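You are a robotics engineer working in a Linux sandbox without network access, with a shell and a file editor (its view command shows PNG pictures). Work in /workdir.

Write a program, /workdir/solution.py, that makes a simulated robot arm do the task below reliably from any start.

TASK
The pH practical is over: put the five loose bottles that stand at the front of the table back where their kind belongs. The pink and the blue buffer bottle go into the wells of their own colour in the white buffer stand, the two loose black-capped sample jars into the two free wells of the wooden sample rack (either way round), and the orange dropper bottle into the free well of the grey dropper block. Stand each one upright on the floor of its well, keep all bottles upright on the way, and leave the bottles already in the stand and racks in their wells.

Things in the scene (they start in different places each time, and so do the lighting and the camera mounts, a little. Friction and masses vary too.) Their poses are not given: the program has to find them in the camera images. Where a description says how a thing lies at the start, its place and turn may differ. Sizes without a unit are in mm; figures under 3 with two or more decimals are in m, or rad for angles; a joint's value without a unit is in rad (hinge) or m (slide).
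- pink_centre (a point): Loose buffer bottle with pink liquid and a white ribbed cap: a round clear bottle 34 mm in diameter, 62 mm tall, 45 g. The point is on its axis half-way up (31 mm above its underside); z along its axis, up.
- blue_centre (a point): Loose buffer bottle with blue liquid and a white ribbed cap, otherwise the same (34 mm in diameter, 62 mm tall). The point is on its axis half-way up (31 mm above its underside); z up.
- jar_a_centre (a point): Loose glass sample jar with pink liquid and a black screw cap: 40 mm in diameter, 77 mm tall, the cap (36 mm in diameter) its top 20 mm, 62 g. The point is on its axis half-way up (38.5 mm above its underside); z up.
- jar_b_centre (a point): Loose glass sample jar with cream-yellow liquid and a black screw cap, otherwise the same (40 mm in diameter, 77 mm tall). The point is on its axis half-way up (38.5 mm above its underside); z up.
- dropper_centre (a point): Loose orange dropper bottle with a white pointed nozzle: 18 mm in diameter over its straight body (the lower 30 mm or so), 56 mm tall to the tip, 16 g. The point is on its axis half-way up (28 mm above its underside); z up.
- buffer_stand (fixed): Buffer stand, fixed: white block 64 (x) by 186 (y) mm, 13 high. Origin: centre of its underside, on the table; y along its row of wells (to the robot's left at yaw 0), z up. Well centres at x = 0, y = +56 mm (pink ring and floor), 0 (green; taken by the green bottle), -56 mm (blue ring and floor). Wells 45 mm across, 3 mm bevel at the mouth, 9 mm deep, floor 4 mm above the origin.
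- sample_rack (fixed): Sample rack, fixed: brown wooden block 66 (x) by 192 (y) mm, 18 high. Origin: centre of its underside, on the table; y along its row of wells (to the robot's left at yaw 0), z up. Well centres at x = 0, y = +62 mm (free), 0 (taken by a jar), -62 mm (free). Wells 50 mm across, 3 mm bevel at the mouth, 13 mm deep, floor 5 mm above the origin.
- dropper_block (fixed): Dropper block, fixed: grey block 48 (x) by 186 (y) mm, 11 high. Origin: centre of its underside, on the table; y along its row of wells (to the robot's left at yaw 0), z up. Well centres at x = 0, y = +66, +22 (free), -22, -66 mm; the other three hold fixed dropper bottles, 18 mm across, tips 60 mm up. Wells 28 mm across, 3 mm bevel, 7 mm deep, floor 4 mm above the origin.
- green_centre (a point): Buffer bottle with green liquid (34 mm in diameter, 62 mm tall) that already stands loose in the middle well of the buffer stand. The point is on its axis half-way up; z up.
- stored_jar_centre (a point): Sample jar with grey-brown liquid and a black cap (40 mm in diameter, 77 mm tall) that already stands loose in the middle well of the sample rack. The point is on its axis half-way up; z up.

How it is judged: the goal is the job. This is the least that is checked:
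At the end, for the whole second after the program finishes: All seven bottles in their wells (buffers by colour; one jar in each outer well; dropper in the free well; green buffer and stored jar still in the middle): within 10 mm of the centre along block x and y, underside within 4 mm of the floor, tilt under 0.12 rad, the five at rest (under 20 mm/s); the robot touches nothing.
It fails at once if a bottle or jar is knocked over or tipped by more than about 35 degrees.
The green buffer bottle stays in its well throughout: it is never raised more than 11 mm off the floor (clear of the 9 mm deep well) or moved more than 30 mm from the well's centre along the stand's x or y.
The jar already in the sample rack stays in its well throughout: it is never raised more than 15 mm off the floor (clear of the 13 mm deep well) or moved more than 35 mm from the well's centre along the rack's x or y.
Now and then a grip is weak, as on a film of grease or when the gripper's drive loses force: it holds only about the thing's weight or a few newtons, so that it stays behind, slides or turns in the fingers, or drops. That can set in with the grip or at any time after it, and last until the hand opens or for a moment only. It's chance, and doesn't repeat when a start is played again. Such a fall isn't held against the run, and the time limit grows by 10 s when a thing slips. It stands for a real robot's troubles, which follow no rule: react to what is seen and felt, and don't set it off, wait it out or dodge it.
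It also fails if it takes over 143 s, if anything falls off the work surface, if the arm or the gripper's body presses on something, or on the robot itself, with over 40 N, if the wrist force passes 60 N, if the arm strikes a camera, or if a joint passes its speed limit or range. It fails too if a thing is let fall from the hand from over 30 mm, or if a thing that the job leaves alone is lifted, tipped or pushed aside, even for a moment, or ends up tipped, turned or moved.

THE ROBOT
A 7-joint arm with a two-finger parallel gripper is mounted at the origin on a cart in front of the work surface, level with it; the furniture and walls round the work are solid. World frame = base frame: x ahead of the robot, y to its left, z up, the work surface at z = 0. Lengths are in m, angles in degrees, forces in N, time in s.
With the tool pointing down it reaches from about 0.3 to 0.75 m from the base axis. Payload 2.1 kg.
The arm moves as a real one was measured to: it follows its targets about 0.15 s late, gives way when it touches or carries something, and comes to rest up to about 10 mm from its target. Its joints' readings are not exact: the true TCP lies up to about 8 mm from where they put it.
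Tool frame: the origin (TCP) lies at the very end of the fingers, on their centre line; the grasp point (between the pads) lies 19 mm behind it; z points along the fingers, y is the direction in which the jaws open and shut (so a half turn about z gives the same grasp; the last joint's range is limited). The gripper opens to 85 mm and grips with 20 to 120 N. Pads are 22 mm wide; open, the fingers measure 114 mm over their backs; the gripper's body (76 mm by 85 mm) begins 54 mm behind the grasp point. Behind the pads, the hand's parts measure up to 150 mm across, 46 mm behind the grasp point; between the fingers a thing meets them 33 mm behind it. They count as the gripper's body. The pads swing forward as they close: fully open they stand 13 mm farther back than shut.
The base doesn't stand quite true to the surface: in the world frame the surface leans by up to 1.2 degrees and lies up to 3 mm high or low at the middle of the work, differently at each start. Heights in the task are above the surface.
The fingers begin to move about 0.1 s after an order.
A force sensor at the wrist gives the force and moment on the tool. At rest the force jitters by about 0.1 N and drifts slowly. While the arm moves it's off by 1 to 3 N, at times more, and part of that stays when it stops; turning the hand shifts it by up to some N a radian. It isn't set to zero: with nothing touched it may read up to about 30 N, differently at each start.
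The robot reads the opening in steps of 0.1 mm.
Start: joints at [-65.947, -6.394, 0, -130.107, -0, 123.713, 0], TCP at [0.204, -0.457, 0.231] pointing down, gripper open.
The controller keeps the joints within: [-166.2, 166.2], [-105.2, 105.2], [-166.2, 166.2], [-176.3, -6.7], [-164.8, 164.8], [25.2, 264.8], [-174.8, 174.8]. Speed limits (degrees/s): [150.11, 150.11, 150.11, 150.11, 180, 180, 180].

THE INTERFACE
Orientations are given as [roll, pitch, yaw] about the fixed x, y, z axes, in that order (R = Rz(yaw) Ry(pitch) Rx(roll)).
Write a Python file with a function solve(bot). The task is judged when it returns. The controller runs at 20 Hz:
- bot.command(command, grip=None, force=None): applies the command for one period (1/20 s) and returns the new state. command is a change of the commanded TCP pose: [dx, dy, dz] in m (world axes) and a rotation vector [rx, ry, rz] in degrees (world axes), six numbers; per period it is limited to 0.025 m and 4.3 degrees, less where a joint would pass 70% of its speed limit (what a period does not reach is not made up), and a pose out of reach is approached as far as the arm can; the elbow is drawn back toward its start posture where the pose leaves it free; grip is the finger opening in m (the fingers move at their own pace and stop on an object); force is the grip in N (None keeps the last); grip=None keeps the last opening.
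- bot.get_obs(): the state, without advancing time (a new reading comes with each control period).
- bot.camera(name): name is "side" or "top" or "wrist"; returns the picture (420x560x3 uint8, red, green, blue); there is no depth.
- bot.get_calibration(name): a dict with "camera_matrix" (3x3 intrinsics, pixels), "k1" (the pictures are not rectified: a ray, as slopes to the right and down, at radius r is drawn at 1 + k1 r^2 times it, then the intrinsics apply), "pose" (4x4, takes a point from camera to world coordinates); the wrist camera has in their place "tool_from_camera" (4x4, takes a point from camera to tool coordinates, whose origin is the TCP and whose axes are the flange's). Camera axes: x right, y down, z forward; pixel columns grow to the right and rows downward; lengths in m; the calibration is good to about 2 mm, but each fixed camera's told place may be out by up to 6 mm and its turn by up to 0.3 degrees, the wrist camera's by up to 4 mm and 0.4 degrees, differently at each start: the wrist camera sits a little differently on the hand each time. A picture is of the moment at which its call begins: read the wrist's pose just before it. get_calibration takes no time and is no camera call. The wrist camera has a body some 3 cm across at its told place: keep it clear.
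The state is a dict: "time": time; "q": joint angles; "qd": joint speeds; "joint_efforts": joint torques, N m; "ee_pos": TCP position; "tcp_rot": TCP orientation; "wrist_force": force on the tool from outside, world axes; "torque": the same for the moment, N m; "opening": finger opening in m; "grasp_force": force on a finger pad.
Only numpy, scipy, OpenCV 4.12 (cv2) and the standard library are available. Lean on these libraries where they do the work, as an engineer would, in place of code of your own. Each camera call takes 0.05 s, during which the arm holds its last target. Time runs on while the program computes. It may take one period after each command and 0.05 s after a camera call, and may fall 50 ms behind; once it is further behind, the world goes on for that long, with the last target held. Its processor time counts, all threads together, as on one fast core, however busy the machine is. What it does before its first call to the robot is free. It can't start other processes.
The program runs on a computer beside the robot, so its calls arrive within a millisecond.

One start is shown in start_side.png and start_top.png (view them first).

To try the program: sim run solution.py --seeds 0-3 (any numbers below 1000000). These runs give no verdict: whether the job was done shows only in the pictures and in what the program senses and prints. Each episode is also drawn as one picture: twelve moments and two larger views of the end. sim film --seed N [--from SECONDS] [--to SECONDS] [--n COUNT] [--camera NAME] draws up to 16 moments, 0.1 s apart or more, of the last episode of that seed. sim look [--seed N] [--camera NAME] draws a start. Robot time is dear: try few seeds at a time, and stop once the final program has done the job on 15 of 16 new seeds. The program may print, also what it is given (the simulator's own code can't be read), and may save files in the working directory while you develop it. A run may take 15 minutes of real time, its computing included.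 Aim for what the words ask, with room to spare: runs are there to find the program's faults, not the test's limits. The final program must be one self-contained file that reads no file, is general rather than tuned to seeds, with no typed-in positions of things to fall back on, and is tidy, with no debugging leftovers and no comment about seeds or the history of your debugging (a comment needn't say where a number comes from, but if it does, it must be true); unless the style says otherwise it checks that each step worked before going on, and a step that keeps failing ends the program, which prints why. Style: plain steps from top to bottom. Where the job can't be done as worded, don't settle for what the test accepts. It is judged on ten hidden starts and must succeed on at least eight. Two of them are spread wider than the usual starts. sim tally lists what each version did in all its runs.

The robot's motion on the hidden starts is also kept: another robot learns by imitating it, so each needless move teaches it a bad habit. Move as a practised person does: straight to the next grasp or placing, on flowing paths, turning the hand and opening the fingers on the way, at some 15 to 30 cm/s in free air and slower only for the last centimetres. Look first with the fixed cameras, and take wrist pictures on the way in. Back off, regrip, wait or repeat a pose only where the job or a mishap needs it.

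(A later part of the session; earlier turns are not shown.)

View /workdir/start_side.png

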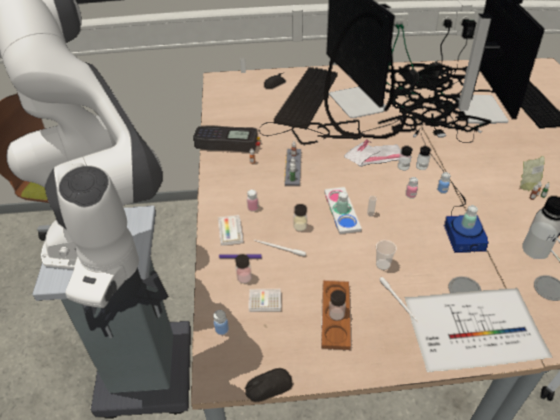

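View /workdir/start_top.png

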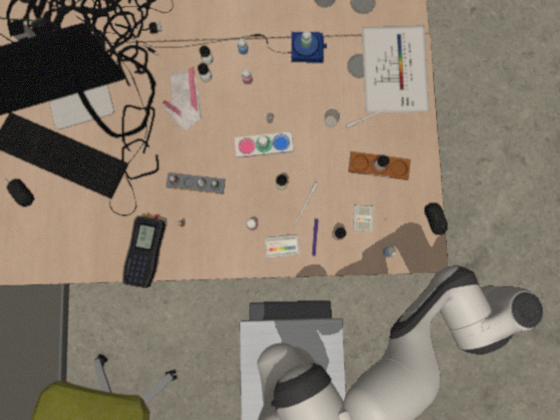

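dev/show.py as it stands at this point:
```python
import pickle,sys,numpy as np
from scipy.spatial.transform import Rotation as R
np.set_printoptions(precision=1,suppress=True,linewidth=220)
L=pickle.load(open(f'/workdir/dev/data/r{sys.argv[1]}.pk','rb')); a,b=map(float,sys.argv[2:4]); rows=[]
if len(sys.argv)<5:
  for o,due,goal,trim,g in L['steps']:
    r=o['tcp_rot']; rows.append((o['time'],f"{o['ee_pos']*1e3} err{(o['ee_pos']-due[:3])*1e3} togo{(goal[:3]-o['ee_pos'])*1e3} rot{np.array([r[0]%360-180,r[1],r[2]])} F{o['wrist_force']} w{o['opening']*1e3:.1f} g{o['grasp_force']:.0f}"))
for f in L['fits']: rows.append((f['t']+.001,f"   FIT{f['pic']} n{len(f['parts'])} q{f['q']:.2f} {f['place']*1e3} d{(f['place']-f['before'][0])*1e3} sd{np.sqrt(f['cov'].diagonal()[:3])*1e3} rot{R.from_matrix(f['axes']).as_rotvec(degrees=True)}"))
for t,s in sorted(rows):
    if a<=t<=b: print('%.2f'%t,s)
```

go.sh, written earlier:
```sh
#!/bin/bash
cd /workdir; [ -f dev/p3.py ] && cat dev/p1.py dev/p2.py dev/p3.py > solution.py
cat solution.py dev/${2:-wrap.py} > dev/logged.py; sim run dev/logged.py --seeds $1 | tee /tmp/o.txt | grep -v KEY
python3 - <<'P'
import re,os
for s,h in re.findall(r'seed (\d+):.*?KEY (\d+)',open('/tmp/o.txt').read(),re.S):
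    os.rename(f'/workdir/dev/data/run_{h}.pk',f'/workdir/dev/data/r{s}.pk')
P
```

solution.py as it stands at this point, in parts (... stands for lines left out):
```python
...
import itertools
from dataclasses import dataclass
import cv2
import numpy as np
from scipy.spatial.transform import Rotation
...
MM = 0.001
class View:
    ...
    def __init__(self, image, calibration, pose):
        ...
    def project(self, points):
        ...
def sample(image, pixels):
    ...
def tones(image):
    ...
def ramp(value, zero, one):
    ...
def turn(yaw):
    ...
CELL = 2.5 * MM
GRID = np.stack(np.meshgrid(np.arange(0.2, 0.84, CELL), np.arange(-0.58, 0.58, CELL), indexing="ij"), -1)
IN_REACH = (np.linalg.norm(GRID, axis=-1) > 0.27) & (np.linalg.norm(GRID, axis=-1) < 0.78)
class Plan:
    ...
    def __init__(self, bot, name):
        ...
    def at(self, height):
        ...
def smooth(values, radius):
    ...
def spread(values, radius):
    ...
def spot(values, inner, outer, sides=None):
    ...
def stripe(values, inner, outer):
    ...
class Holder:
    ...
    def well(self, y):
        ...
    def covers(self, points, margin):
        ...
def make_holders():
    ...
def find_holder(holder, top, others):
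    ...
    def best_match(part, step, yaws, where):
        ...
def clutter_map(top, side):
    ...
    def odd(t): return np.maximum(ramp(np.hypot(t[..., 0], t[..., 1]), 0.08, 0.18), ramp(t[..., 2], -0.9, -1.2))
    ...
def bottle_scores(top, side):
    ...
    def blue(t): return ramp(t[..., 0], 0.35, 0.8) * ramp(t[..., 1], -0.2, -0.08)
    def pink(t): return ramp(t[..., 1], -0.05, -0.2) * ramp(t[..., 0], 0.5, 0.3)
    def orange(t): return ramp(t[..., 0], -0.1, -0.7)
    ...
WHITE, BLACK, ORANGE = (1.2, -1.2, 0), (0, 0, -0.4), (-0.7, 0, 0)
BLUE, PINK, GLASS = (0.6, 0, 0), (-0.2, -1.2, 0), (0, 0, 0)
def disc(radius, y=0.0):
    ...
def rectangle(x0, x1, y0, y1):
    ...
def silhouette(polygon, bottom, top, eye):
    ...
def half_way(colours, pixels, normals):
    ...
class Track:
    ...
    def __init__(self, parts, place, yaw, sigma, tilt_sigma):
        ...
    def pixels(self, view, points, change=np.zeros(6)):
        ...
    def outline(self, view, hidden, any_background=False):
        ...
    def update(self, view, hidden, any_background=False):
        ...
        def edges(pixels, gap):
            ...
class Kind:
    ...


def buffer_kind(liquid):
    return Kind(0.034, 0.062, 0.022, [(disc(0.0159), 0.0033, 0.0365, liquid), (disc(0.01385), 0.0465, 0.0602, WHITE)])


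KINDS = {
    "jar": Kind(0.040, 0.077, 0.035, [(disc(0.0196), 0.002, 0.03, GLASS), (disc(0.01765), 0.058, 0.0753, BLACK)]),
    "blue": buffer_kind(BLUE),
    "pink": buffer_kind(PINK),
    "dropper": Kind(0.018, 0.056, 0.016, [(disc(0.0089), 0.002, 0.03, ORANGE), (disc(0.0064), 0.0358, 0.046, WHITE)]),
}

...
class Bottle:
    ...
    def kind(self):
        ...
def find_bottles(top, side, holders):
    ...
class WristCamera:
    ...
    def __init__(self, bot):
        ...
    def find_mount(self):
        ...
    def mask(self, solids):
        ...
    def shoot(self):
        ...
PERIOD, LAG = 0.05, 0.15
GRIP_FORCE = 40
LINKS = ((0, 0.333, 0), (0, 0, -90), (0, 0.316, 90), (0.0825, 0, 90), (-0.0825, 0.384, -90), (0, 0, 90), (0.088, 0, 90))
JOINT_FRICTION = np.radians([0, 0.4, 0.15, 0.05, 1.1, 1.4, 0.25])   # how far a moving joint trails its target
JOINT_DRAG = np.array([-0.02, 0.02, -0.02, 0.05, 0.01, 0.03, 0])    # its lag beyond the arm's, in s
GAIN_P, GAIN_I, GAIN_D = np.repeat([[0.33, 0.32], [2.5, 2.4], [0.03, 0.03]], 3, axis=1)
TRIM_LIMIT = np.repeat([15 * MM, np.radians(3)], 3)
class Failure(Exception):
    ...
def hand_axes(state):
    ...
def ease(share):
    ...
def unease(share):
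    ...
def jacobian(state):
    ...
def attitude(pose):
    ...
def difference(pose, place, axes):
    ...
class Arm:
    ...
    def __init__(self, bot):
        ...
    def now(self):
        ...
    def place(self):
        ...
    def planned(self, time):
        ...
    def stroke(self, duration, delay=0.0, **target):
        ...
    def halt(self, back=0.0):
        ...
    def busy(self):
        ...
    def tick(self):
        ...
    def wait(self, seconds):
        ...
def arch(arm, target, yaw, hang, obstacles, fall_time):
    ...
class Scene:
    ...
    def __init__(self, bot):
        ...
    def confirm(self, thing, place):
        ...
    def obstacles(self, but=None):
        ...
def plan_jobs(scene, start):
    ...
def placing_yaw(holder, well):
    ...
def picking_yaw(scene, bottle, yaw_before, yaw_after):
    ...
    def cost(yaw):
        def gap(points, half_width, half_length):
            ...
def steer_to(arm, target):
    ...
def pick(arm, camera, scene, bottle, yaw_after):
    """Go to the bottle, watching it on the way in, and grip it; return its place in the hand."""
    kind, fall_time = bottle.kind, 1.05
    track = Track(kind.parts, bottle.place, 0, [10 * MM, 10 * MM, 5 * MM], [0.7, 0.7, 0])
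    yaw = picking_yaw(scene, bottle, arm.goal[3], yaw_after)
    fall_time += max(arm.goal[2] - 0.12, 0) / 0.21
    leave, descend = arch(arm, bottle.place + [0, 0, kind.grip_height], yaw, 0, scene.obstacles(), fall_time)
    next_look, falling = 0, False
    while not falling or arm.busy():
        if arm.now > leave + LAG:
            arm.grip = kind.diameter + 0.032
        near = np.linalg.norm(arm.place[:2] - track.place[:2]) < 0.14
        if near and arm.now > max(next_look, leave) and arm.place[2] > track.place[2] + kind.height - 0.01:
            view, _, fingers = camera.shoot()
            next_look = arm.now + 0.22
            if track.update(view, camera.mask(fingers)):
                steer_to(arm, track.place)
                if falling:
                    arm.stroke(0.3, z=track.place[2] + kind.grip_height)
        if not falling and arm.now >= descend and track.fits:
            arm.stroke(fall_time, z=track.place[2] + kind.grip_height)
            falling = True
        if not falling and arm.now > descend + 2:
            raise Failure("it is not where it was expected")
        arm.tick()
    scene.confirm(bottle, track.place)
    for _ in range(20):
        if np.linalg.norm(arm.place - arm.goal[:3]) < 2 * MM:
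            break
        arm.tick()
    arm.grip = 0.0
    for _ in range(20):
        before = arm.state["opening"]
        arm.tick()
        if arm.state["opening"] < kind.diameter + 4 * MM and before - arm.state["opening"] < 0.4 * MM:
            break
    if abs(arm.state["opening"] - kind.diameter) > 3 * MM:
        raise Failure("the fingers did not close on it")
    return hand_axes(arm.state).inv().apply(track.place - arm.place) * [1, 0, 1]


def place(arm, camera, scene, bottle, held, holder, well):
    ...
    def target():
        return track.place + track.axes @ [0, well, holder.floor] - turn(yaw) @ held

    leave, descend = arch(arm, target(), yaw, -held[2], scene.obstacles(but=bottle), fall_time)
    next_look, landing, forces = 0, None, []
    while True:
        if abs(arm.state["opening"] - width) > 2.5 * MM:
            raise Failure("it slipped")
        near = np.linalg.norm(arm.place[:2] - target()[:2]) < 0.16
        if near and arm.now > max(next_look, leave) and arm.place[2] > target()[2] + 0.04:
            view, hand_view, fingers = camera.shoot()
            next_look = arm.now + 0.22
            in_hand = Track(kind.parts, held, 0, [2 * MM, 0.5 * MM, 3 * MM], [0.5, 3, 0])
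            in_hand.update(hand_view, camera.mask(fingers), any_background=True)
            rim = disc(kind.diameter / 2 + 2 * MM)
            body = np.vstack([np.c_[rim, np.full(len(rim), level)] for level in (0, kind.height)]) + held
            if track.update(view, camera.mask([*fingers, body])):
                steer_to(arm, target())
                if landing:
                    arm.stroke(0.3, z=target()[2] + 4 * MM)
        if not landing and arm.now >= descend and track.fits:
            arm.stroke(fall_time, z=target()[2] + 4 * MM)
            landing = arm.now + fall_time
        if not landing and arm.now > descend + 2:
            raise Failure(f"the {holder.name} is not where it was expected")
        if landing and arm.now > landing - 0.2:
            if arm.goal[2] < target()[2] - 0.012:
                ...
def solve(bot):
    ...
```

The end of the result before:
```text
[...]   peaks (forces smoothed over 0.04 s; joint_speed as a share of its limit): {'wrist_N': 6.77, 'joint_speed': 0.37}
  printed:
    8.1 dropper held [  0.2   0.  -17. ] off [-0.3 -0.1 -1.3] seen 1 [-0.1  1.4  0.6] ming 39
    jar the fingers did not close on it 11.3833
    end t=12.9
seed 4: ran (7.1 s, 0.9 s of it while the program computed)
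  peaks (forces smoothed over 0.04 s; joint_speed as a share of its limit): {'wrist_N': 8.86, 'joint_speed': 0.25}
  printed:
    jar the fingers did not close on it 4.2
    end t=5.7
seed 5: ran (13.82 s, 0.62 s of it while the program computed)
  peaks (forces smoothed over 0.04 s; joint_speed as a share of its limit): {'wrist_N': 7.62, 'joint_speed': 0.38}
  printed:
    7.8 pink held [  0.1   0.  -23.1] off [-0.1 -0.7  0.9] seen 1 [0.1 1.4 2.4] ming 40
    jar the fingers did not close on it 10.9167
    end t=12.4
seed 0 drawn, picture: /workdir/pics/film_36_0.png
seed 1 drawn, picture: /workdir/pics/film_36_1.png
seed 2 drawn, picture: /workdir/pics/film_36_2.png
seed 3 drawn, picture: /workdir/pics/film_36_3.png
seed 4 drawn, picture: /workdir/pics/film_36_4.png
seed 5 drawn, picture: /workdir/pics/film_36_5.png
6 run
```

```bash
cd /workdir/dev; python3 show.py 4 2.4 4.6 | cut -c1-150; for s in 0 1 2 3 5; do python3 show.py $s 0 50 | tail -1| cut -c1-150; done; python3 show.py 0 11.8 14.9 | cut -c1-150
```

View /workdir/pics/film_36_4.png

```text
2.40 [ 350.1 -274.7  227.6] err[2.7 2.3 4.9] togo[  28.8   30.  -183.6] rot[  0.3  -0.9 -79.3] F[-6.8  0.9 -3.1] w72.0 g0
2.45 [ 355.5 -268.9  223.6] err[1.3 2.6 4.8] togo[  23.3   24.1 -179.6] rot[  0.2  -0.8 -79.8] F[-7.5  0.4 -1. ] w72.0 g0
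2.50 [ 359.1 -264.3  217.7] err[-1.1  2.   3.7] togo[  19.7   19.6 -173.7] rot[  0.1  -0.7 -80.4] F[-8.  -1.  -1.5] w72.0 g0
2.55 [ 362.  -259.9  209.8] err[-3.2  1.5  1.2] togo[  16.8   15.2 -165.8] rot[  0.   -0.4 -81. ] F[-9.  -0.6 -2.1] w72.0 g0
2.60 [ 365.3 -255.6  200.9] err[-4.2  1.3 -1.5] togo[  13.5   10.9 -156.9] rot[ -0.   -0.2 -81.5] F[-9.3 -1.  -2.4] w72.0 g0
2.60    FIT5 n2 q1.00 [ 379.7 -243.7    9.6] d[0.8 1.  0.5] sd[0.8 0.8 1.4] rot[-0.2  0.1  0. ]
2.70 [ 372.6 -247.5  183.3] err[-2.4  2.2 -5.1] togo[   7.     3.8 -138.7] rot[ -0.    0.2 -82. ] F[-7.9 -0.2 -4. ] w72.0 g0
2.75 [ 375.4 -244.9  176.3] err[-1.4  2.6 -4.3] togo[   4.3    1.2 -131.7] rot[ -0.    0.3 -82. ] F[-8.2  0.3 -2.4] w72.0 g0
2.80 [ 376.9 -244.2  169.5] err[-1.   1.8 -2.7] togo[   2.7    0.5 -125. ] rot[ -0.1   0.2 -82. ] F[-8.4 -0.2 -2. ] w72.0 g0
2.85 [ 377.1 -244.4  161.8] err[-1.5  0.7 -1.8] togo[   2.6    0.7 -117.3] rot[ -0.2  -0.  -82. ] F[-7.8  0.1 -2. ] w72.0 g0
2.90 [ 376.4 -244.8  153.1] err[-2.6 -0.2 -1.7] togo[   3.3    1.  -108.5] rot[ -0.3  -0.2 -82. ] F[-8.4  0.1 -1.2] w72.0 g0
2.90    FIT6 n2 q1.00 [ 380.3 -242.6    9.5] d[ 0.7  1.1 -0.1] sd[0.7 0.7 1. ] rot[-0.3  0.1  0. ]
3.00 [ 375.4 -244.2  134.1] err[-3.9 -0.1 -2.5] togo[  4.9   1.7 -89.6] rot[ -0.3  -0.2 -82.1] F[-9.   0.4 -3.8] w72.0 g0
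3.05 [ 375.7 -243.6  125.8] err[-3.7  0.4 -1.6] togo[  4.6   1.  -81.3] rot[ -0.3  -0.1 -82. ] F[-9.1 -0.5 -3.8] w72.0 g0
3.10 [ 376.9 -243.3  118. ] err[-2.7  0.5 -0.4] togo[  3.4   0.7 -73.5] rot[ -0.2  -0.1 -82. ] F[-9.1 -0.4 -2.3] w72.0 g0
3.15 [ 378.1 -243.   109.9] err[-1.6  0.6  0.4] togo[  2.2   0.5 -65.4] rot[ -0.1  -0.2 -81.9] F[-8.5 -0.2 -1.7] w72.0 g0
3.20 [ 378.9 -242.8  101.4] err[-0.9  0.6  0.5] togo[  1.4   0.2 -56.9] rot[ -0.1  -0.2 -81.9] F[-7.4 -0.3 -2.3] w72.0 g0
3.20    FIT7 n2 q1.00 [ 380.9 -241.4    9.7] d[0.5 1.2 0.2] sd[0.7 0.7 0.7] rot[-0.3  0.1 -0. ]
3.30 [ 379.6 -242.1   84.3] err[-0.4  0.9 -0.6] togo[  1.2   0.7 -39.7] rot[ -0.   -0.1 -81.9] F[-7.9 -0.1 -3. ] w72.0 g0
3.35 [ 379.9 -242.    77.2] err[-0.3  0.9 -0.4] togo[  1.    0.6 -32.5] rot[ -0.   0. -82.] F[-7.8  0.2 -2.7] w72.0 g0
3.40 [ 380.2 -242.4   71. ] err[-0.1  0.2  0.1] togo[  0.6   1.  -26.4] rot[  0.   0. -82.] F[-7.9 -0.1 -2.5] w72.0 g0
3.45 [ 380.5 -243.    65.3] err[ 0.1 -0.5  0.3] togo[  0.4   1.6 -20.7] rot[  0.1   0.  -82.1] F[-7.5 -0.8 -2.6] w72.0 g0
3.50 [ 380.7 -243.3   60.1] err[ 0.2 -1.   0.3] togo[  0.2   1.9 -15.4] rot[  0.1  -0.  -82.1] F[-8.7 -0.3 -2.7] w72.0 g0
3.55 [ 380.9 -243.1   55.4] err[ 0.3 -1.   0.1] togo[ -0.    1.7 -10.7] rot[  0.1  -0.  -82.1] F[-8.6 -0.6 -2.8] w72.0 g0
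3.60 [ 381.1 -242.6   51.5] err[ 0.5 -0.7 -0.2] togo[-0.2  1.2 -6.8] rot[  0.1  -0.  -82.1] F[-8.2  0.2 -2.9] w72.0 g0
3.65 [ 381.4 -241.9   48.6] err[ 0.7 -0.1 -0.4] togo[-0.6  0.5 -3.9] rot[  0.1   0.  -82.2] F[-8.8  0.  -4. ] w72.0 g0
3.70 [ 381.6 -241.1   46.6] err[ 0.8  0.5 -0.4] togo[-0.8 -0.3 -2. ] rot[  0.1   0.1 -82.2] F[-8.3 -0.3 -3. ] w72.0 g0
3.75 [ 381.3 -240.6   45.8] err[0.5 0.9 0. ] togo[-0.5 -0.8 -1.1] rot[  0.    0.2 -82.3] F[-8.3 -0.2 -2.9] w72.0 g0
3.80 [ 381.3 -240.7   45.8] err[0.5 0.7 0.7] togo[-0.5 -0.6 -1.1] rot[  0.    0.1 -82.3] F[-8.5 -0.3 -2.4] w72.0 g0
3.85 [ 381.1 -241.    45.8] err[0.3 0.4 1. ] togo[-0.3 -0.4 -1.1] rot[  0.    0.1 -82.4] F[-8.6 -0.3 -2.3] w72.0 g0
3.90 [ 380.8 -241.4   45.7] err[-0. -0.  1.] togo[ 0.  0. -1.] rot[ -0.    0.1 -82.4] F[-8.8 -0.4 -2.7] w72.0 g0
3.95 [ 380.6 -241.7   45.6] err[-0.3 -0.3  1. ] togo[ 0.3  0.3 -1. ] rot[ -0.    0.1 -82.4] F[-8.7 -0.4 -2.8] w66.2 g0
4.00 [ 380.5 -241.8   45.6] err[-0.4 -0.4  0.9] togo[ 0.4  0.4 -0.9] rot[ -0.1   0.1 -82.5] F[-8.7 -0.5 -2.6] w59.1 g0
4.05 [ 380.5 -241.7   45.5] err[-0.4 -0.4  0.9] togo[ 0.4  0.4 -0.9] rot[ -0.1   0.  -82.4] F[-8.6 -0.4 -2.7] w51.6 g0
4.10 [ 380.6 -241.6   45.5] err[-0.3 -0.2  0.8] togo[ 0.3  0.2 -0.8] rot[ -0.1   0.  -82.4] F[-8.5 -0.3 -2.8] w44.0 g0
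4.15 [ 380.8 -241.5   45.6] err[-0.1 -0.1  0.9] togo[ 0.1  0.1 -0.9] rot[ -0.1  -0.  -82.3] F[-11.4   0.3  12.7] w37.0 g41
4.20 [ 381.5 -242.    46.2] err[ 0.6 -0.6  1.5] togo[-0.6  0.6 -1.5] rot[ -0.1  -0.1 -82.3] F[-7.7 -0.8 -2.8] w36.8 g40
4.25 [ 381.4 -242.    46.2] err[ 0.5 -0.6  1.5] togo[-0.5  0.6 -1.5] rot[ -0.1  -0.1 -82.3] F[-8.5 -0.3 -3.3] w36.8 g40
4.30 [ 381.3 -242.1   46.1] err[ 0.4 -0.7  1.4] togo[-0.4  0.7 -1.4] rot[ -0.1  -0.1 -82.3] F[-8.6 -0.3 -3.4] w36.8 g40
4.35 [ 381.1 -242.3   46.1] err[ 0.3 -0.9  1.4] togo[-0.3  0.9 -1.4] rot[ -0.1  -0.1 -82.3] F[-8.6 -0.4 -3.3] w36.8 g40
4.40 [ 381.  -242.4   46. ] err[ 0.2 -1.   1.3] togo[-0.2  1.  -1.3] rot[ -0.2  -0.2 -82.3] F[-8.6 -0.5 -3. ] w36.8 g40
4.45 [ 381.  -242.4   46. ] err[ 0.1 -1.   1.3] togo[-0.1  1.  -1.3] rot[ -0.2  -0.2 -82.3] F[-8.6 -0.4 -3.1] w36.8 g40
4.50 [ 380.9 -242.4   45.9] err[ 0.1 -1.   1.2] togo[-0.1  1.  -1.2] rot[ -0.2  -0.2 -82.3] F[-8.6 -0.4 -3. ] w36.8 g40
4.55 [ 380.9 -242.4   45.9] err[ 0.1 -1.   1.2] togo[-0.1  1.  -1.2] rot[ -0.2  -0.2 -82.3] F[-8.5 -0.4 -2.3] w36.8 g40
4.60 [ 380.9 -242.4   45.9] err[ 0.1 -1.   1.2] togo[-0.1  1.  -1.2] rot[ -0.2  -0.2 -82.3] F[-8.4 -0.5 -1.7] w36.8 g40
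19.54 [576.    6.5  44.7] err[ 0.8 -0.1  1. ] togo[-0.8  0.1 -1. ] rot[  0.2  -0.  -90.2] F[ 5.7  6.8 -8. ] w36.7 g40
25.27 [423.3 188.6  41.6] err[0.5 0.5 0.7] togo[-0.5 -0.5 -0.7] rot[  0.1   0.1 -81.8] F[ 1.2 -6.3  1.4] w37.0 g41
6.19 [ 355.4 -355.6   33.3] err[ 0.  -0.1  0.9] togo[-0.   0.1 -0.9] rot[ -0.1   0.  -89.4] F[-1.5 -2.8 -5. ] w36.8 g41
12.88 [ 523.3 -157.7   38.6] err[ 0.7 -0.3  1.3] togo[-0.7  0.3 -1.3] rot[  0.2  -0.2 -82.7] F[ 3.5 -0.7  5.6] w36.7 g41
12.42 [ 522.1 -216.6   36.7] err[ 0.7 -0.5  1. ] togo[-0.7  0.5 -1. ] rot[  0.2  -0.1 -97.9] F[ 3.1 -9.1  3. ] w36.4 g40
11.84 [ 533.8 -235.2   31.1] err[-0.7  0.4 -5. ] togo[168.6 147.2  95.6] rot[ -0.7   0.3 -94. ] F[  4.4   6.7 -13.8] w33.5 g40
11.89 [ 535.2 -235.7   34.7] err[ 0.7 -0.2 -6.4] togo[167.2 147.7  92. ] rot[ -0.7   0.3 -94.1] F[  4.9   6.2 -14.6] w33.5 g40
11.94 [ 536.8 -236.4   40.5] err[ 2.2 -0.9 -6.5] togo[165.7 148.4  86.2] rot[ -0.6   0.3 -94.1] F[  5.7   6.5 -14.4] w33.5 g40
11.99 [ 538.  -237.    48.6] err[ 3.5 -1.5 -5.4] togo[164.4 149.   78.1] rot[ -0.5   0.2 -94.1] F[  5.1   6.7 -14.2] w33.5 g40
12.04 [ 538.8 -237.3   58.6] err[ 3.9 -2.1 -3.2] togo[163.6 149.3  68.1] rot[ -0.4   0.2 -94.1] F[  4.7   6.4 -14.2] w33.5 g40
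12.09 [ 539.6 -237.2   70. ] err[ 3.8 -2.8  0. ] togo[162.9 149.3  56.7] rot[ -0.3   0.2 -94. ] F[  5.3   6.6 -13.7] w33.5 g40
12.14 [ 540.6 -236.6   82. ] err[ 3.4 -3.4  3.6] togo[161.8 148.6  44.7] rot[ -0.2   0.1 -94. ] F[  5.    5.9 -13.1] w33.5 g40
12.19 [ 542.3 -234.7   93.7] err[ 2.8 -3.5  6.9] togo[160.1 146.7  33. ] rot[  0.    0.  -93.9] F[  4.2   5.4 -11.9] w33.5 g40
12.24 [ 544.9 -231.5  104.2] err[ 2.2 -3.1  9.3] togo[157.5 143.5  22.5] rot[  0.2  -0.  -93.8] F[  4.3   6.5 -12. ] w33.5 g40
12.29 [ 548.5 -226.6  112.9] err[ 1.5 -2.1 10.5] togo[154.  138.7  13.8] rot[  0.3  -0.  -93.8] F[  4.1   6.4 -11.8] w33.5 g40
12.34 [ 552.9 -220.6  119.3] err[ 0.7 -0.6 10.2] togo[149.5 132.6   7.3] rot[  0.4   0.  -93.7] F[  4.3   6.9 -10.4] w33.5 g40
12.39 [ 557.5 -213.3  122.8] err[-0.8  1.3  8. ] togo[144.9 125.3   3.8] rot[  0.2   0.1 -93.7] F[  3.8   7.1 -12.2] w33.5 g40
12.44 [ 562.3 -205.4  124.2] err[-2.9  3.2  4.9] togo[140.1 117.4   2.5] rot[  0.1   0.2 -93.6] F[  3.2   7.2 -11.6] w33.5 g40
12.49 [ 568.5 -197.7  124.9] err[-4.3  4.3  2.3] togo[133.9 109.7   1.8] rot[  0.    0.3 -93.7] F[  3.2   8.2 -12.8] w33.5 g40
12.54 [ 576.4 -190.2  125.3] err[-4.5  4.6  0.6] togo[126.  102.2   1.4] rot[  0.2   0.4 -93.7] F[  4.    7.9 -12.3] w33.5 g40
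12.59 [ 585.9 -182.8  125.7] err[-3.8  4.3 -0.2] togo[116.6  94.9   0.9] rot[  0.3   0.4 -93.7] F[  3.8   7.4 -12.8] w33.5 g40
12.59    FIT17 n1 q0.78 [ 698.9 -143.5    7.1] d[-0.3  0.  -0.4] sd[0.6 0.8 1.2] rot[-0.1 -0.  -3.3]
12.59    FIT17 n2 q0.92 [ -1.1  -0.4 -20.5] d[-0.8 -0.4  2.7] sd[0.3 0.2 0.7] rot[-0.  -2.2 -0. ]
12.69 [ 606.4 -167.8  126.8] err[-1.6  3.2  0.1] togo[95.6 79.8 -0.1] rot[  0.6   0.6 -93.7] F[  5.3   7.2 -12.2] w33.5 g40
12.74 [ 615.1 -160.9  126.6] err[-2.4  1.7 -0.1] togo[86.9 73.   0.1] rot[  0.5   0.6 -93.7] F[  4.3   6.3 -12.1] w33.5 g40
12.79 [ 623.7 -153.9  126.3] err[-3.3  0.4 -0.4] togo[78.4 65.9  0.4] rot[  0.4   0.6 -93.7] F[  3.1   6.2 -12.9] w33.5 g40
12.84 [ 633.5 -145.4  126.2] err[-2.8  0.7 -0.5] togo[68.5 57.4  0.5] rot[  0.4   0.6 -93.7] F[  3.4   6.2 -12.5] w33.5 g40
12.89 [ 643.9 -135.6  126.2] err[-1.4  2.4 -0.4] togo[58.1 47.7  0.4] rot[  0.4   0.6 -93.6] F[  4.2   6.2 -12.9] w33.5 g40
12.89    FIT18 n1 q0.78 [ 698.4 -143.     8.8] d[-0.5  0.5  1.7] sd[0.4 0.2 1. ] rot[-0.1  0.2 -3.3]
12.89    FIT18 n2 q0.89 [ -1.2  -0.3 -20.4] d[-0.8 -0.3  2.8] sd[0.3 0.2 0.7] rot[-0.  -2.3 -0. ]
12.99 [ 663.2 -116.6  125.9] err[ 0.9  6.5 -0.8] togo[ 38.4  29.1 -86.1] rot[  0.3   0.5 -93.5] F[  6.    7.7 -12.2] w33.5 g40
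13.04 [ 670.  -109.8  124.9] err[ 0.   6.4 -1.6] togo[ 31.6  22.4 -85.2] rot[  0.2   0.4 -93.4] F[  5.6   7.7 -12.1] w33.5 g40
13.09 [ 675.7 -105.   123.8] err[-1.2  5.1 -2.3] togo[ 25.9  17.5 -84. ] rot[ -0.    0.4 -93.4] F[  5.3   7.7 -12.7] w33.5 g40
13.14 [ 681.2 -101.   122.4] err[-2.   3.5 -2.8] togo[ 20.4  13.5 -82.7] rot[ -0.1   0.4 -93.5] F[  5.2   6.5 -12.2] w33.5 g40
13.19 [686.5 -97.5 120.7] err[-1.9  2.2 -3.1] togo[ 15.1  10.  -81. ] rot[ -0.2   0.4 -93.6] F[  4.6   7.3 -12.2] w33.5 g40
13.19    FIT19 n1 q0.75 [ 698.5 -143.     8.7] d[ 0.1 -0.  -0.1] sd[0.3 0.4 1. ] rot[-0.3  0.2 -3.4]
13.19    FIT19 n2 q0.64 [ -1.   -0.3 -21. ] d[-0.6 -0.3  2.2] sd[0.4 0.2 0.8] rot[ 0.2 -2.1  0. ]
13.29 [697.9 -91.4 116.2] err[ 1.7  1.2 -2.6] togo[  3.7   3.9 -76.7] rot[  0.3   0.4 -93.6] F[  5.5   7.3 -13.2] w33.5 g40
13.34 [701.5 -89.  113.2] err[ 2.9  1.4 -2. ] togo[  0.1   1.5 -73.7] rot[  0.3   0.4 -93.7] F[  6.1   7.2 -11.4] w33.5 g40
13.39 [702.5 -87.1 108.6] err[ 2.3  1.7 -2.3] togo[ -0.9  -0.3 -69.1] rot[  0.1   0.4 -93.7] F[  6.2   7.3 -11.3] w33.5 g40
13.44 [701.  -85.9 101.9] err[-0.   2.1 -4.2] togo[  0.6  -1.6 -62.4] rot[ -0.4   0.5 -93.7] F[  4.2   8.3 -11.7] w33.5 g40
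13.49 [699.6 -85.6  94.4] err[-1.9  1.9 -6.3] togo[  2.   -1.8 -54.9] rot[ -0.8   0.5 -93.7] F[  3.8   7.6 -13. ] w33.5 g40
13.49    FIT20 n1 q0.90 [ 698.5 -142.3    8.9] d[-0.   0.8  0.3] sd[0.3 0.3 0.9] rot[-0.3  0.2 -3.4]
13.49    FIT20 n2 q0.60 [ -2.5  -0.7 -21.3] d[-2.2 -0.7  1.8] sd[0.5 0.3 1. ] rot[ 0.  -0.1 -0. ]
13.59 [700.1 -87.2  80.7] err[-1.5  0.3 -8.4] togo[  1.7   0.5 -40.9] rot[ -0.8   0.5 -93.7] F[  4.9   6.8 -14.2] w33.5 g40
13.64 [700.8 -88.   75.6] err[-0.8 -0.5 -7.4] togo[  0.9   1.3 -35.8] rot[ -0.7   0.4 -93.8] F[  4.2   6.8 -13.5] w33.5 g40
13.69 [701.6 -88.2  71.3] err[ 0.  -0.8 -5.7] togo[  0.2   1.5 -31.6] rot[ -0.5   0.4 -93.8] F[  4.9   7.  -12.6] w33.5 g40
13.74 [702.  -88.   67.1] err[ 0.4 -0.7 -4. ] togo[ -0.2   1.3 -27.3] rot[ -0.5   0.4 -93.8] F[  4.3   6.9 -12.3] w33.5 g40
13.79 [702.2 -87.5  62.5] err[ 0.5 -0.3 -3. ] togo[ -0.4   0.8 -22.8] rot[ -0.5   0.5 -93.7] F[  4.3   6.  -12. ] w33.5 g40
13.84 [702.3 -86.9  57.8] err[ 0.6  0.3 -2.5] togo[ -0.5   0.1 -18. ] rot[ -0.5   0.5 -93.7] F[  4.3   6.6 -12.3] w33.5 g40
13.89 [702.5 -86.3  53. ] err[ 0.7  0.8 -2.5] togo[ -0.7  -0.5 -13.2] rot[ -0.5   0.5 -93.6] F[  4.6   6.8 -13. ] w33.5 g40
13.94 [702.7 -86.   48.5] err[ 1.   0.9 -2.7] togo[-0.9 -0.8 -9.8] rot[ -0.4   0.4 -93.6] F[  4.1   7.  -13. ] w33.5 g40
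13.99 [703.  -85.9  44.8] err[ 1.2  0.9 -2.8] togo[-1.2 -0.8 -7.1] rot[ -0.3   0.4 -93.6] F[  4.2   7.2 -12.5] w33.5 g40
14.04 [703.2 -86.1  42.1] err[ 1.5  0.7 -2.5] togo[-1.4 -0.7 -5.3] rot[ -0.3   0.4 -93.6] F[  4.7   7.3 -13.2] w33.5 g40
14.09 [703.4 -86.3  40.4] err[ 1.6  0.5 -1.7] togo[-1.6 -0.4 -4.6] rot[ -0.2   0.3 -93.6] F[  4.4   7.1 -12.9] w33.5 g40
14.14 [703.4 -86.5  39.7] err[ 1.6  0.2 -0.5] togo[-1.6 -0.2 -4.9] rot[ -0.2   0.3 -93.6] F[  4.8   7.1 -13.2] w33.5 g40
14.19 [703.2 -86.6  39.4] err[1.4 0.1 0.8] togo[-1.4 -0.1 -5.7] rot[ -0.2   0.2 -93.6] F[  4.7   6.9 -12.5] w33.5 g40
14.24 [703.1 -86.6  39.4] err[1.4 0.2 2. ] togo[-1.4 -0.2 -6.6] rot[ -0.2   0.2 -93.6] F[  4.8   6.9 -12.4] w33.5 g40
14.29 [702.9 -86.5  39. ] err[1.1 0.2 2.7] togo[-1.1 -0.2 -7.2] rot[ -0.2   0.2 -93.5] F[  4.9   7.1 -12.2] w33.5 g40
14.34 [702.5 -86.4  38.1] err[0.7 0.3 2.9] togo[-0.7 -0.3 -7.4] rot[ -0.2   0.2 -93.5] F[  4.8   7.  -12.3] w33.5 g40
14.39 [702.  -86.4  37. ] err[0.2 0.3 2.7] togo[-0.2 -0.3 -7.2] rot[ -0.2   0.1 -93.5] F[  4.8   6.8 -12.4] w33.5 g40
14.44 [701.6 -86.4  35.6] err[-0.2  0.3  2.3] togo[ 0.2 -0.3 -6.8] rot[ -0.2   0.1 -93.5] F[  4.7   7.1 -13. ] w33.5 g40
14.49 [701.6 -86.4  35.2] err[-0.2  0.3  2.9] togo[ 0.2 -0.3 -7.4] rot[ -0.2   0.1 -93.5] F[ 4.3  7.2 -8.3] w33.5 g40
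14.54 [701.7 -86.5  35.2] err[-0.1  0.2  0. ] togo[ 0.1 -0.2 -0. ] rot[ -0.2   0.  -93.5] F[ 2.6  7.5 -6.8] w33.5 g40
14.59 [701.7 -86.4  35.2] err[-0.1  0.3  0.1] togo[ 0.1 -0.3 -0.1] rot[ -0.2   0.  -93.5] F[ 2.6  7.5 -7.1] w33.5 g40
14.64 [701.7 -86.5  35.2] err[-0.1  0.2  0.1] togo[ 0.1 -0.2 -0.1] rot[ -0.2  -0.  -93.5] F[  4.7   6.9 -12.4] w39.5 g0
14.69 [701.8 -86.7  35.3] err[-0.   0.1  0.1] togo[ 0.  -0.1 -0.1] rot[ -0.2  -0.  -93.5] F[  4.8   7.  -12. ] w46.8 g0
14.74 [701.7 -86.9  35.2] err[-0.1 -0.1  0.1] togo[ 0.1  0.1 -0.1] rot[ -0.2  -0.1 -93.5] F[  4.6   6.9 -12.3] w54.1 g0
14.79 [701.7 -87.1  35.3] err[-0.1 -0.4  0.1] togo[ 0.1  0.4 -0.1] rot[ -0.2  -0.1 -93.5] F[  4.7   6.9 -12.1] w61.0 g0
14.79    FIT21 n2 q0.53 [701.3 -83.8  14.6] d[-0.3  2.3  2.6] sd[0.2 0.4 0.7] rot[-0.6 -0.2  0. ]
14.89 [701.7 -87.2  35.3] err[-0.1 -0.5  0.1] togo[-122.5   87.2   77.4] rot[ -0.2  -0.1 -93.5] F[  4.7   6.9 -12.3] w62.0 g0
```

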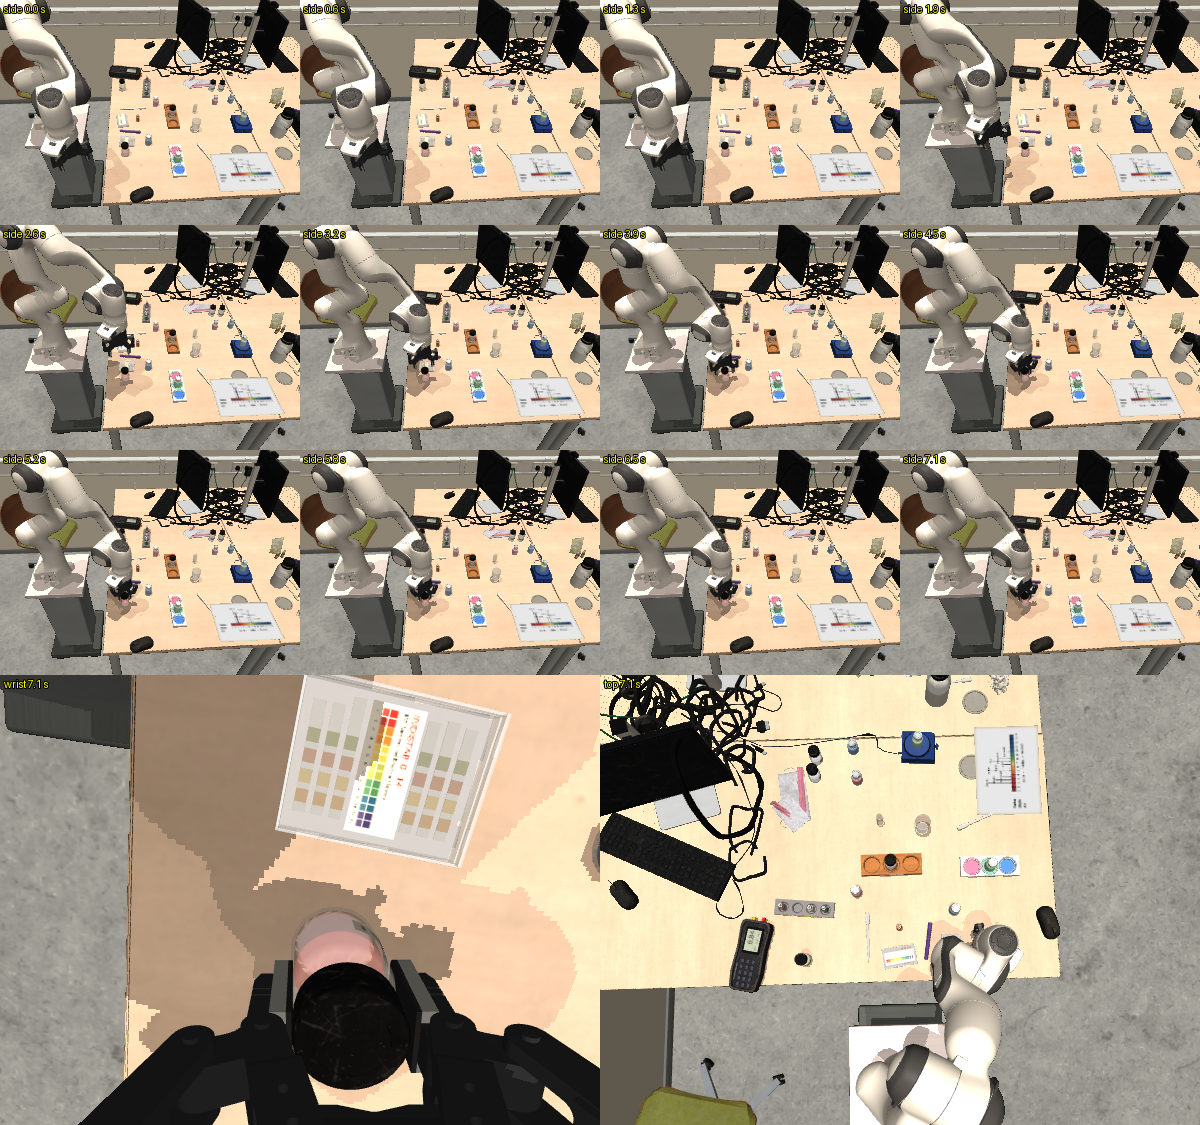

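```bash
cd /workdir; python3 - <<'E'
s=open('solution.py').read()
def rep(a,b):
    global s
    assert s.count(a)>=1,a
    s=s.replace(a,b)
rep('''abs(arm.state["opening"] - kind.diameter) > 3 * MM''','''not -5.5 * MM < arm.state["opening"] - kind.diameter < 3 * MM''')
rep("0.077, 0.035,","0.077, 0.033,")
rep("target()[2] + 4 * MM","target()[2] + 3 * MM"); rep("landing - 0.2","landing - 0.25"); rep("target()[2] - 0.012","target()[2] - 0.016")
open('solution.py','w').write(s)
E
dev/go.sh 6-15
```

```text
seed 6: ran (34.66 s, 1.26 s of it while the program computed)
  peaks (forces smoothed over 0.04 s; joint_speed as a share of its limit): {'wrist_N': 11.18, 'joint_speed': 0.38}
  printed:
    8.8 pink held [ -0.7  -0.  -23.9] off [ 1.6 -0.   2.5] seen 1 [0.6 2.2 3.1] ming 40
    14.1 blue held [  0.5  -0.  -23.1] off [-0.3  0.4  2.1] seen 1 [-0.8  3.5  2.8] ming 40
    19.9 jar held [  1.   -0.  -34.3] off [ 0.6 -0.2 -2.2] seen 1 [0.2 1.5 0.2] ming 14
    26.3 jar held [  1.7  -0.  -34.6] off [ 0.5 -0.5  0.6] seen 1 [-0.7  1.   1.5] ming 40
    32.3 dropper held [ -0.6  -0.  -16.8] off [ 1.1 -0.9  4.6] seen 1 [ 0.1 -0.8  3.6] ming 39
    end t=33.2
seed 7: ran (36.58 s, 1.33 s of it while the program computed)
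  peaks (forces smoothed over 0.04 s; joint_speed as a share of its limit): {'wrist_N': 7.59, 'joint_speed': 0.44}
  printed:
    7.8 jar held [ -1.1   0.  -34.8] off [ 0.1  0.5 -0. ] seen 1 [ 1.5 -0.6  1.2] ming 40
    14.6 jar held [ -0.4  -0.  -34.6] off [ 0.2  0.2 -0.1] seen 1 [0.5 1.8 1. ] ming 40
    21.5 dropper held [  0.   -0.  -16.7] off [1.7 0.1 4.3] seen 1 [1.8 1.  4.5] ming 39
    28.3 blue held [  0.5  -0.  -22.7] off [0.  0.3 0.6] seen 1 [-0.2  3.1  1.7] ming 40
    34.3 pink held [  0.1  -0.  -22.9] off [-0.5  0.9 -0.5] seen 1 [-0.6  6.4  1.1] ming 40
    end t=35.1
seed 8: ran (14.75 s, 1.05 s of it while the program computed)
  peaks (forces smoothed over 0.04 s; joint_speed as a share of its limit): {'wrist_N': 8.44, 'joint_speed': 0.39}
  printed:
    8.1 dropper held [ -0.8  -0.  -17.2] off [-0.3 -0.1 -0.1] seen 1 [0.3 1.4 0.7] ming 39
    pink it slipped 11.85
    end t=13.3
seed 9: ran (32.54 s, 1.54 s of it while the program computed)
  peaks (forces smoothed over 0.04 s; joint_speed as a share of its limit): {'wrist_N': 9.45, 'joint_speed': 0.45}
  printed:
    9.0 blue held [ -0.2   0.  -23.1] off [ 1.7 -0.3  3.5] seen 1 [0.9 1.  4.8] ming 40
    17.1 jar held [ -1.1  -0.  -35.1] off [ 1.5 -0.2  1.4] seen 1 [ 1.6 -1.3  2.1] ming 41
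    25.4 pink held [ -0.4  -0.  -23. ] off [ 0.6  1.4 -0.6] seen 1 [-0.3  3.3  1.3] ming 40
    dropper it slipped 29.5083
    end t=31.0
seed 10: ran (33.97 s, 0.97 s of it while the program computed)
  peaks (forces smoothed over 0.04 s; joint_speed as a share of its limit): {'wrist_N': 7.04, 'joint_speed': 0.38}
  printed:
    7.1 jar held [ -1.  -0. -35.] off [1.  1.  1.3] seen 1 [0.1 0.1 2.3] ming 40
    12.7 jar held [ -1.3  -0.  -34.9] off [ 0.9 -0.3  1.5] seen 1 [0.6 0.  1.8] ming 40
    18.4 pink held [ -0.3  -0.  -24. ] off [0.5 0.8 2. ] seen 1 [0.  4.2 2.5] ming 40
    25.0 dropper held [  0.4  -0.  -17.1] off [ 0.3 -0.7  1.9] seen 1 [ 0.4 -1.6  1.6] ming 39
    31.7 blue held [  0.8  -0.  -23. ] off [1.1 0.1 0.6] seen 1 [0.8 3.5 1.8] ming 40
    end t=32.6
seed 11: ran (7.57 s, 0.47 s of it while the program computed)
  peaks (forces smoothed over 0.04 s; joint_speed as a share of its limit): {'wrist_N': 3.41, 'joint_speed': 0.31}
  printed:
    dropper it slipped 4.6667
    end t=6.2
seed 12: ran (38.35 s, 1.1 s of it while the program computed)
  peaks (forces smoothed over 0.04 s; joint_speed as a share of its limit): {'wrist_N': 10.65, 'joint_speed': 0.42}
  printed:
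    8.2 jar held [ -1.4   0.  -33.6] off [-0.1 -0.2  0.1] seen 1 [0.8 1.2 1.7] ming 40
    15.6 jar held [ -0.5  -0.  -34.5] off [ 0.1 -0.1 -1.1] seen 1 [ 0.2 -1.1  0.5] ming 25
    21.6 dropper held [  0.1  -0.  -16.9] off [-0.1  0.7  2.9] seen 1 [0.3 1.8 2.3] ming 39
    30.0 pink held [  0.3  -0.  -22.9] off [ 0.9  0.8 -1.6] seen 1 [-0.1  2.7 -0.5] ming 40
    36.0 blue held [  0.1  -0.  -22.9] off [ 0.2 -1.2  1.9] seen 1 [-0.3  0.9  2.8] ming 40
    end t=36.9
seed 13: ran (39.61 s, 1.16 s of it while the program computed)
  peaks (forces smoothed over 0.04 s; joint_speed as a share of its limit): {'wrist_N': 10.88, 'joint_speed': 0.36}
  printed:
    9.5 pink held [ -0.7   0.  -23.7] off [ 1.2 -1.  -0.9] seen 1 [-0.2  2.2  1.3] ming 40
    16.3 blue held [ -0.3  -0.  -23.9] off [ 0.4 -0.2  0. ] seen 1 [-0.6  2.5  1. ] ming 40
    22.8 jar held [ -1.1  -0.  -35.2] off [0.9 0.8 1.4] seen 1 [0.6 0.1 1.3] ming 40
    29.4 dropper held [ -0.3  -0.  -17.2] off [1.4 1.  4.6] seen 1 [1.5 0.6 4.3] ming 39
    37.4 jar held [  0.5  -0.  -34.4] off [0.8 1.5 0.1] seen 1 [2.2 2.7 0.9] ming 40
    end t=38.2
seed 14: ran (37.63 s, 1.18 s of it while the program computed)
  peaks (forces smoothed over 0.04 s; joint_speed as a share of its limit): {'wrist_N': 14.42, 'joint_speed': 0.45}
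  printed:
    8.6 jar held [ -0.9  -0.  -34.9] off [ 1.4 -1.5 13.2] seen 0 [ 1.4 -1.5 13.2] ming 40
    14.8 dropper held [ -0.5  -0.  -16.8] off [-0.5  1.1  2.8] seen 1 [-0.3  1.3  2.3] ming 39
    21.8 blue held [  0.2  -0.  -23.3] off [1.5 1.5 0.3] seen 1 [1.7 7.9 2.3] ming 40
    28.8 jar held [ -0.1  -0.  -34.5] off [0.4 0.9 1.8] seen 1 [-0.2 -2.4  1.8] ming 40
    35.4 pink held [  0.1  -0.  -23.3] off [ 0.2 -0.6 -1. ] seen 1 [1.3 2.3 0.3] ming 40
    end t=36.2
seed 15: ran (34.77 s, 0.52 s of it while the program computed)
  peaks (forces smoothed over 0.04 s; joint_speed as a share of its limit): {'wrist_N': 24.9, 'joint_speed': 0.48}
  printed:
    8.6 jar held [ -0.3   0.  -34.3] off [ 1.4 -1.2  1. ] seen 1 [ 2.5 -1.4  5.9] ming 40
    14.9 dropper held [ -0.7  -0.  -16.7] off [ 0.9 -0.3  1.5] seen 1 [0.9 1.3 2.8] ming 39
    21.7 jar held [ -1.2  -0.  -34.1] off [ 0.8 -0.9  9.1] seen 1 [ 0.9 -3.7 11.9] ming 40
    27.0 blue held [  0.   -0.  -23.4] off [-1.2  1.2 13.6] seen 1 [ 0.5  4.5 16. ] ming 40
    32.5 pink held [  1.2  -0.  -22.7] off [-1.6 -0.3 11.6] seen 1 [-1.   3.7 15.2] ming 40
    end t=33.4
seed 6 drawn, picture: /workdir/pics/film_46_6.png
seed 7 drawn, picture: /workdir/pics/film_46_7.png
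seed 8 drawn, picture: /workdir/pics/film_46_8.png
seed 9 drawn, picture: /workdir/pics/film_46_9.png
seed 10 drawn, picture: /workdir/pics/film_46_10.png
seed 11 drawn, picture: /workdir/pics/film_46_11.png
seed 12 drawn, picture: /workdir/pics/film_46_12.png
seed 13 drawn, picture: /workdir/pics/film_46_13.png
seed 14 drawn, picture: /workdir/pics/film_46_14.png
seed 15 drawn, picture: /workdir/pics/film_46_15.png
10 run
```

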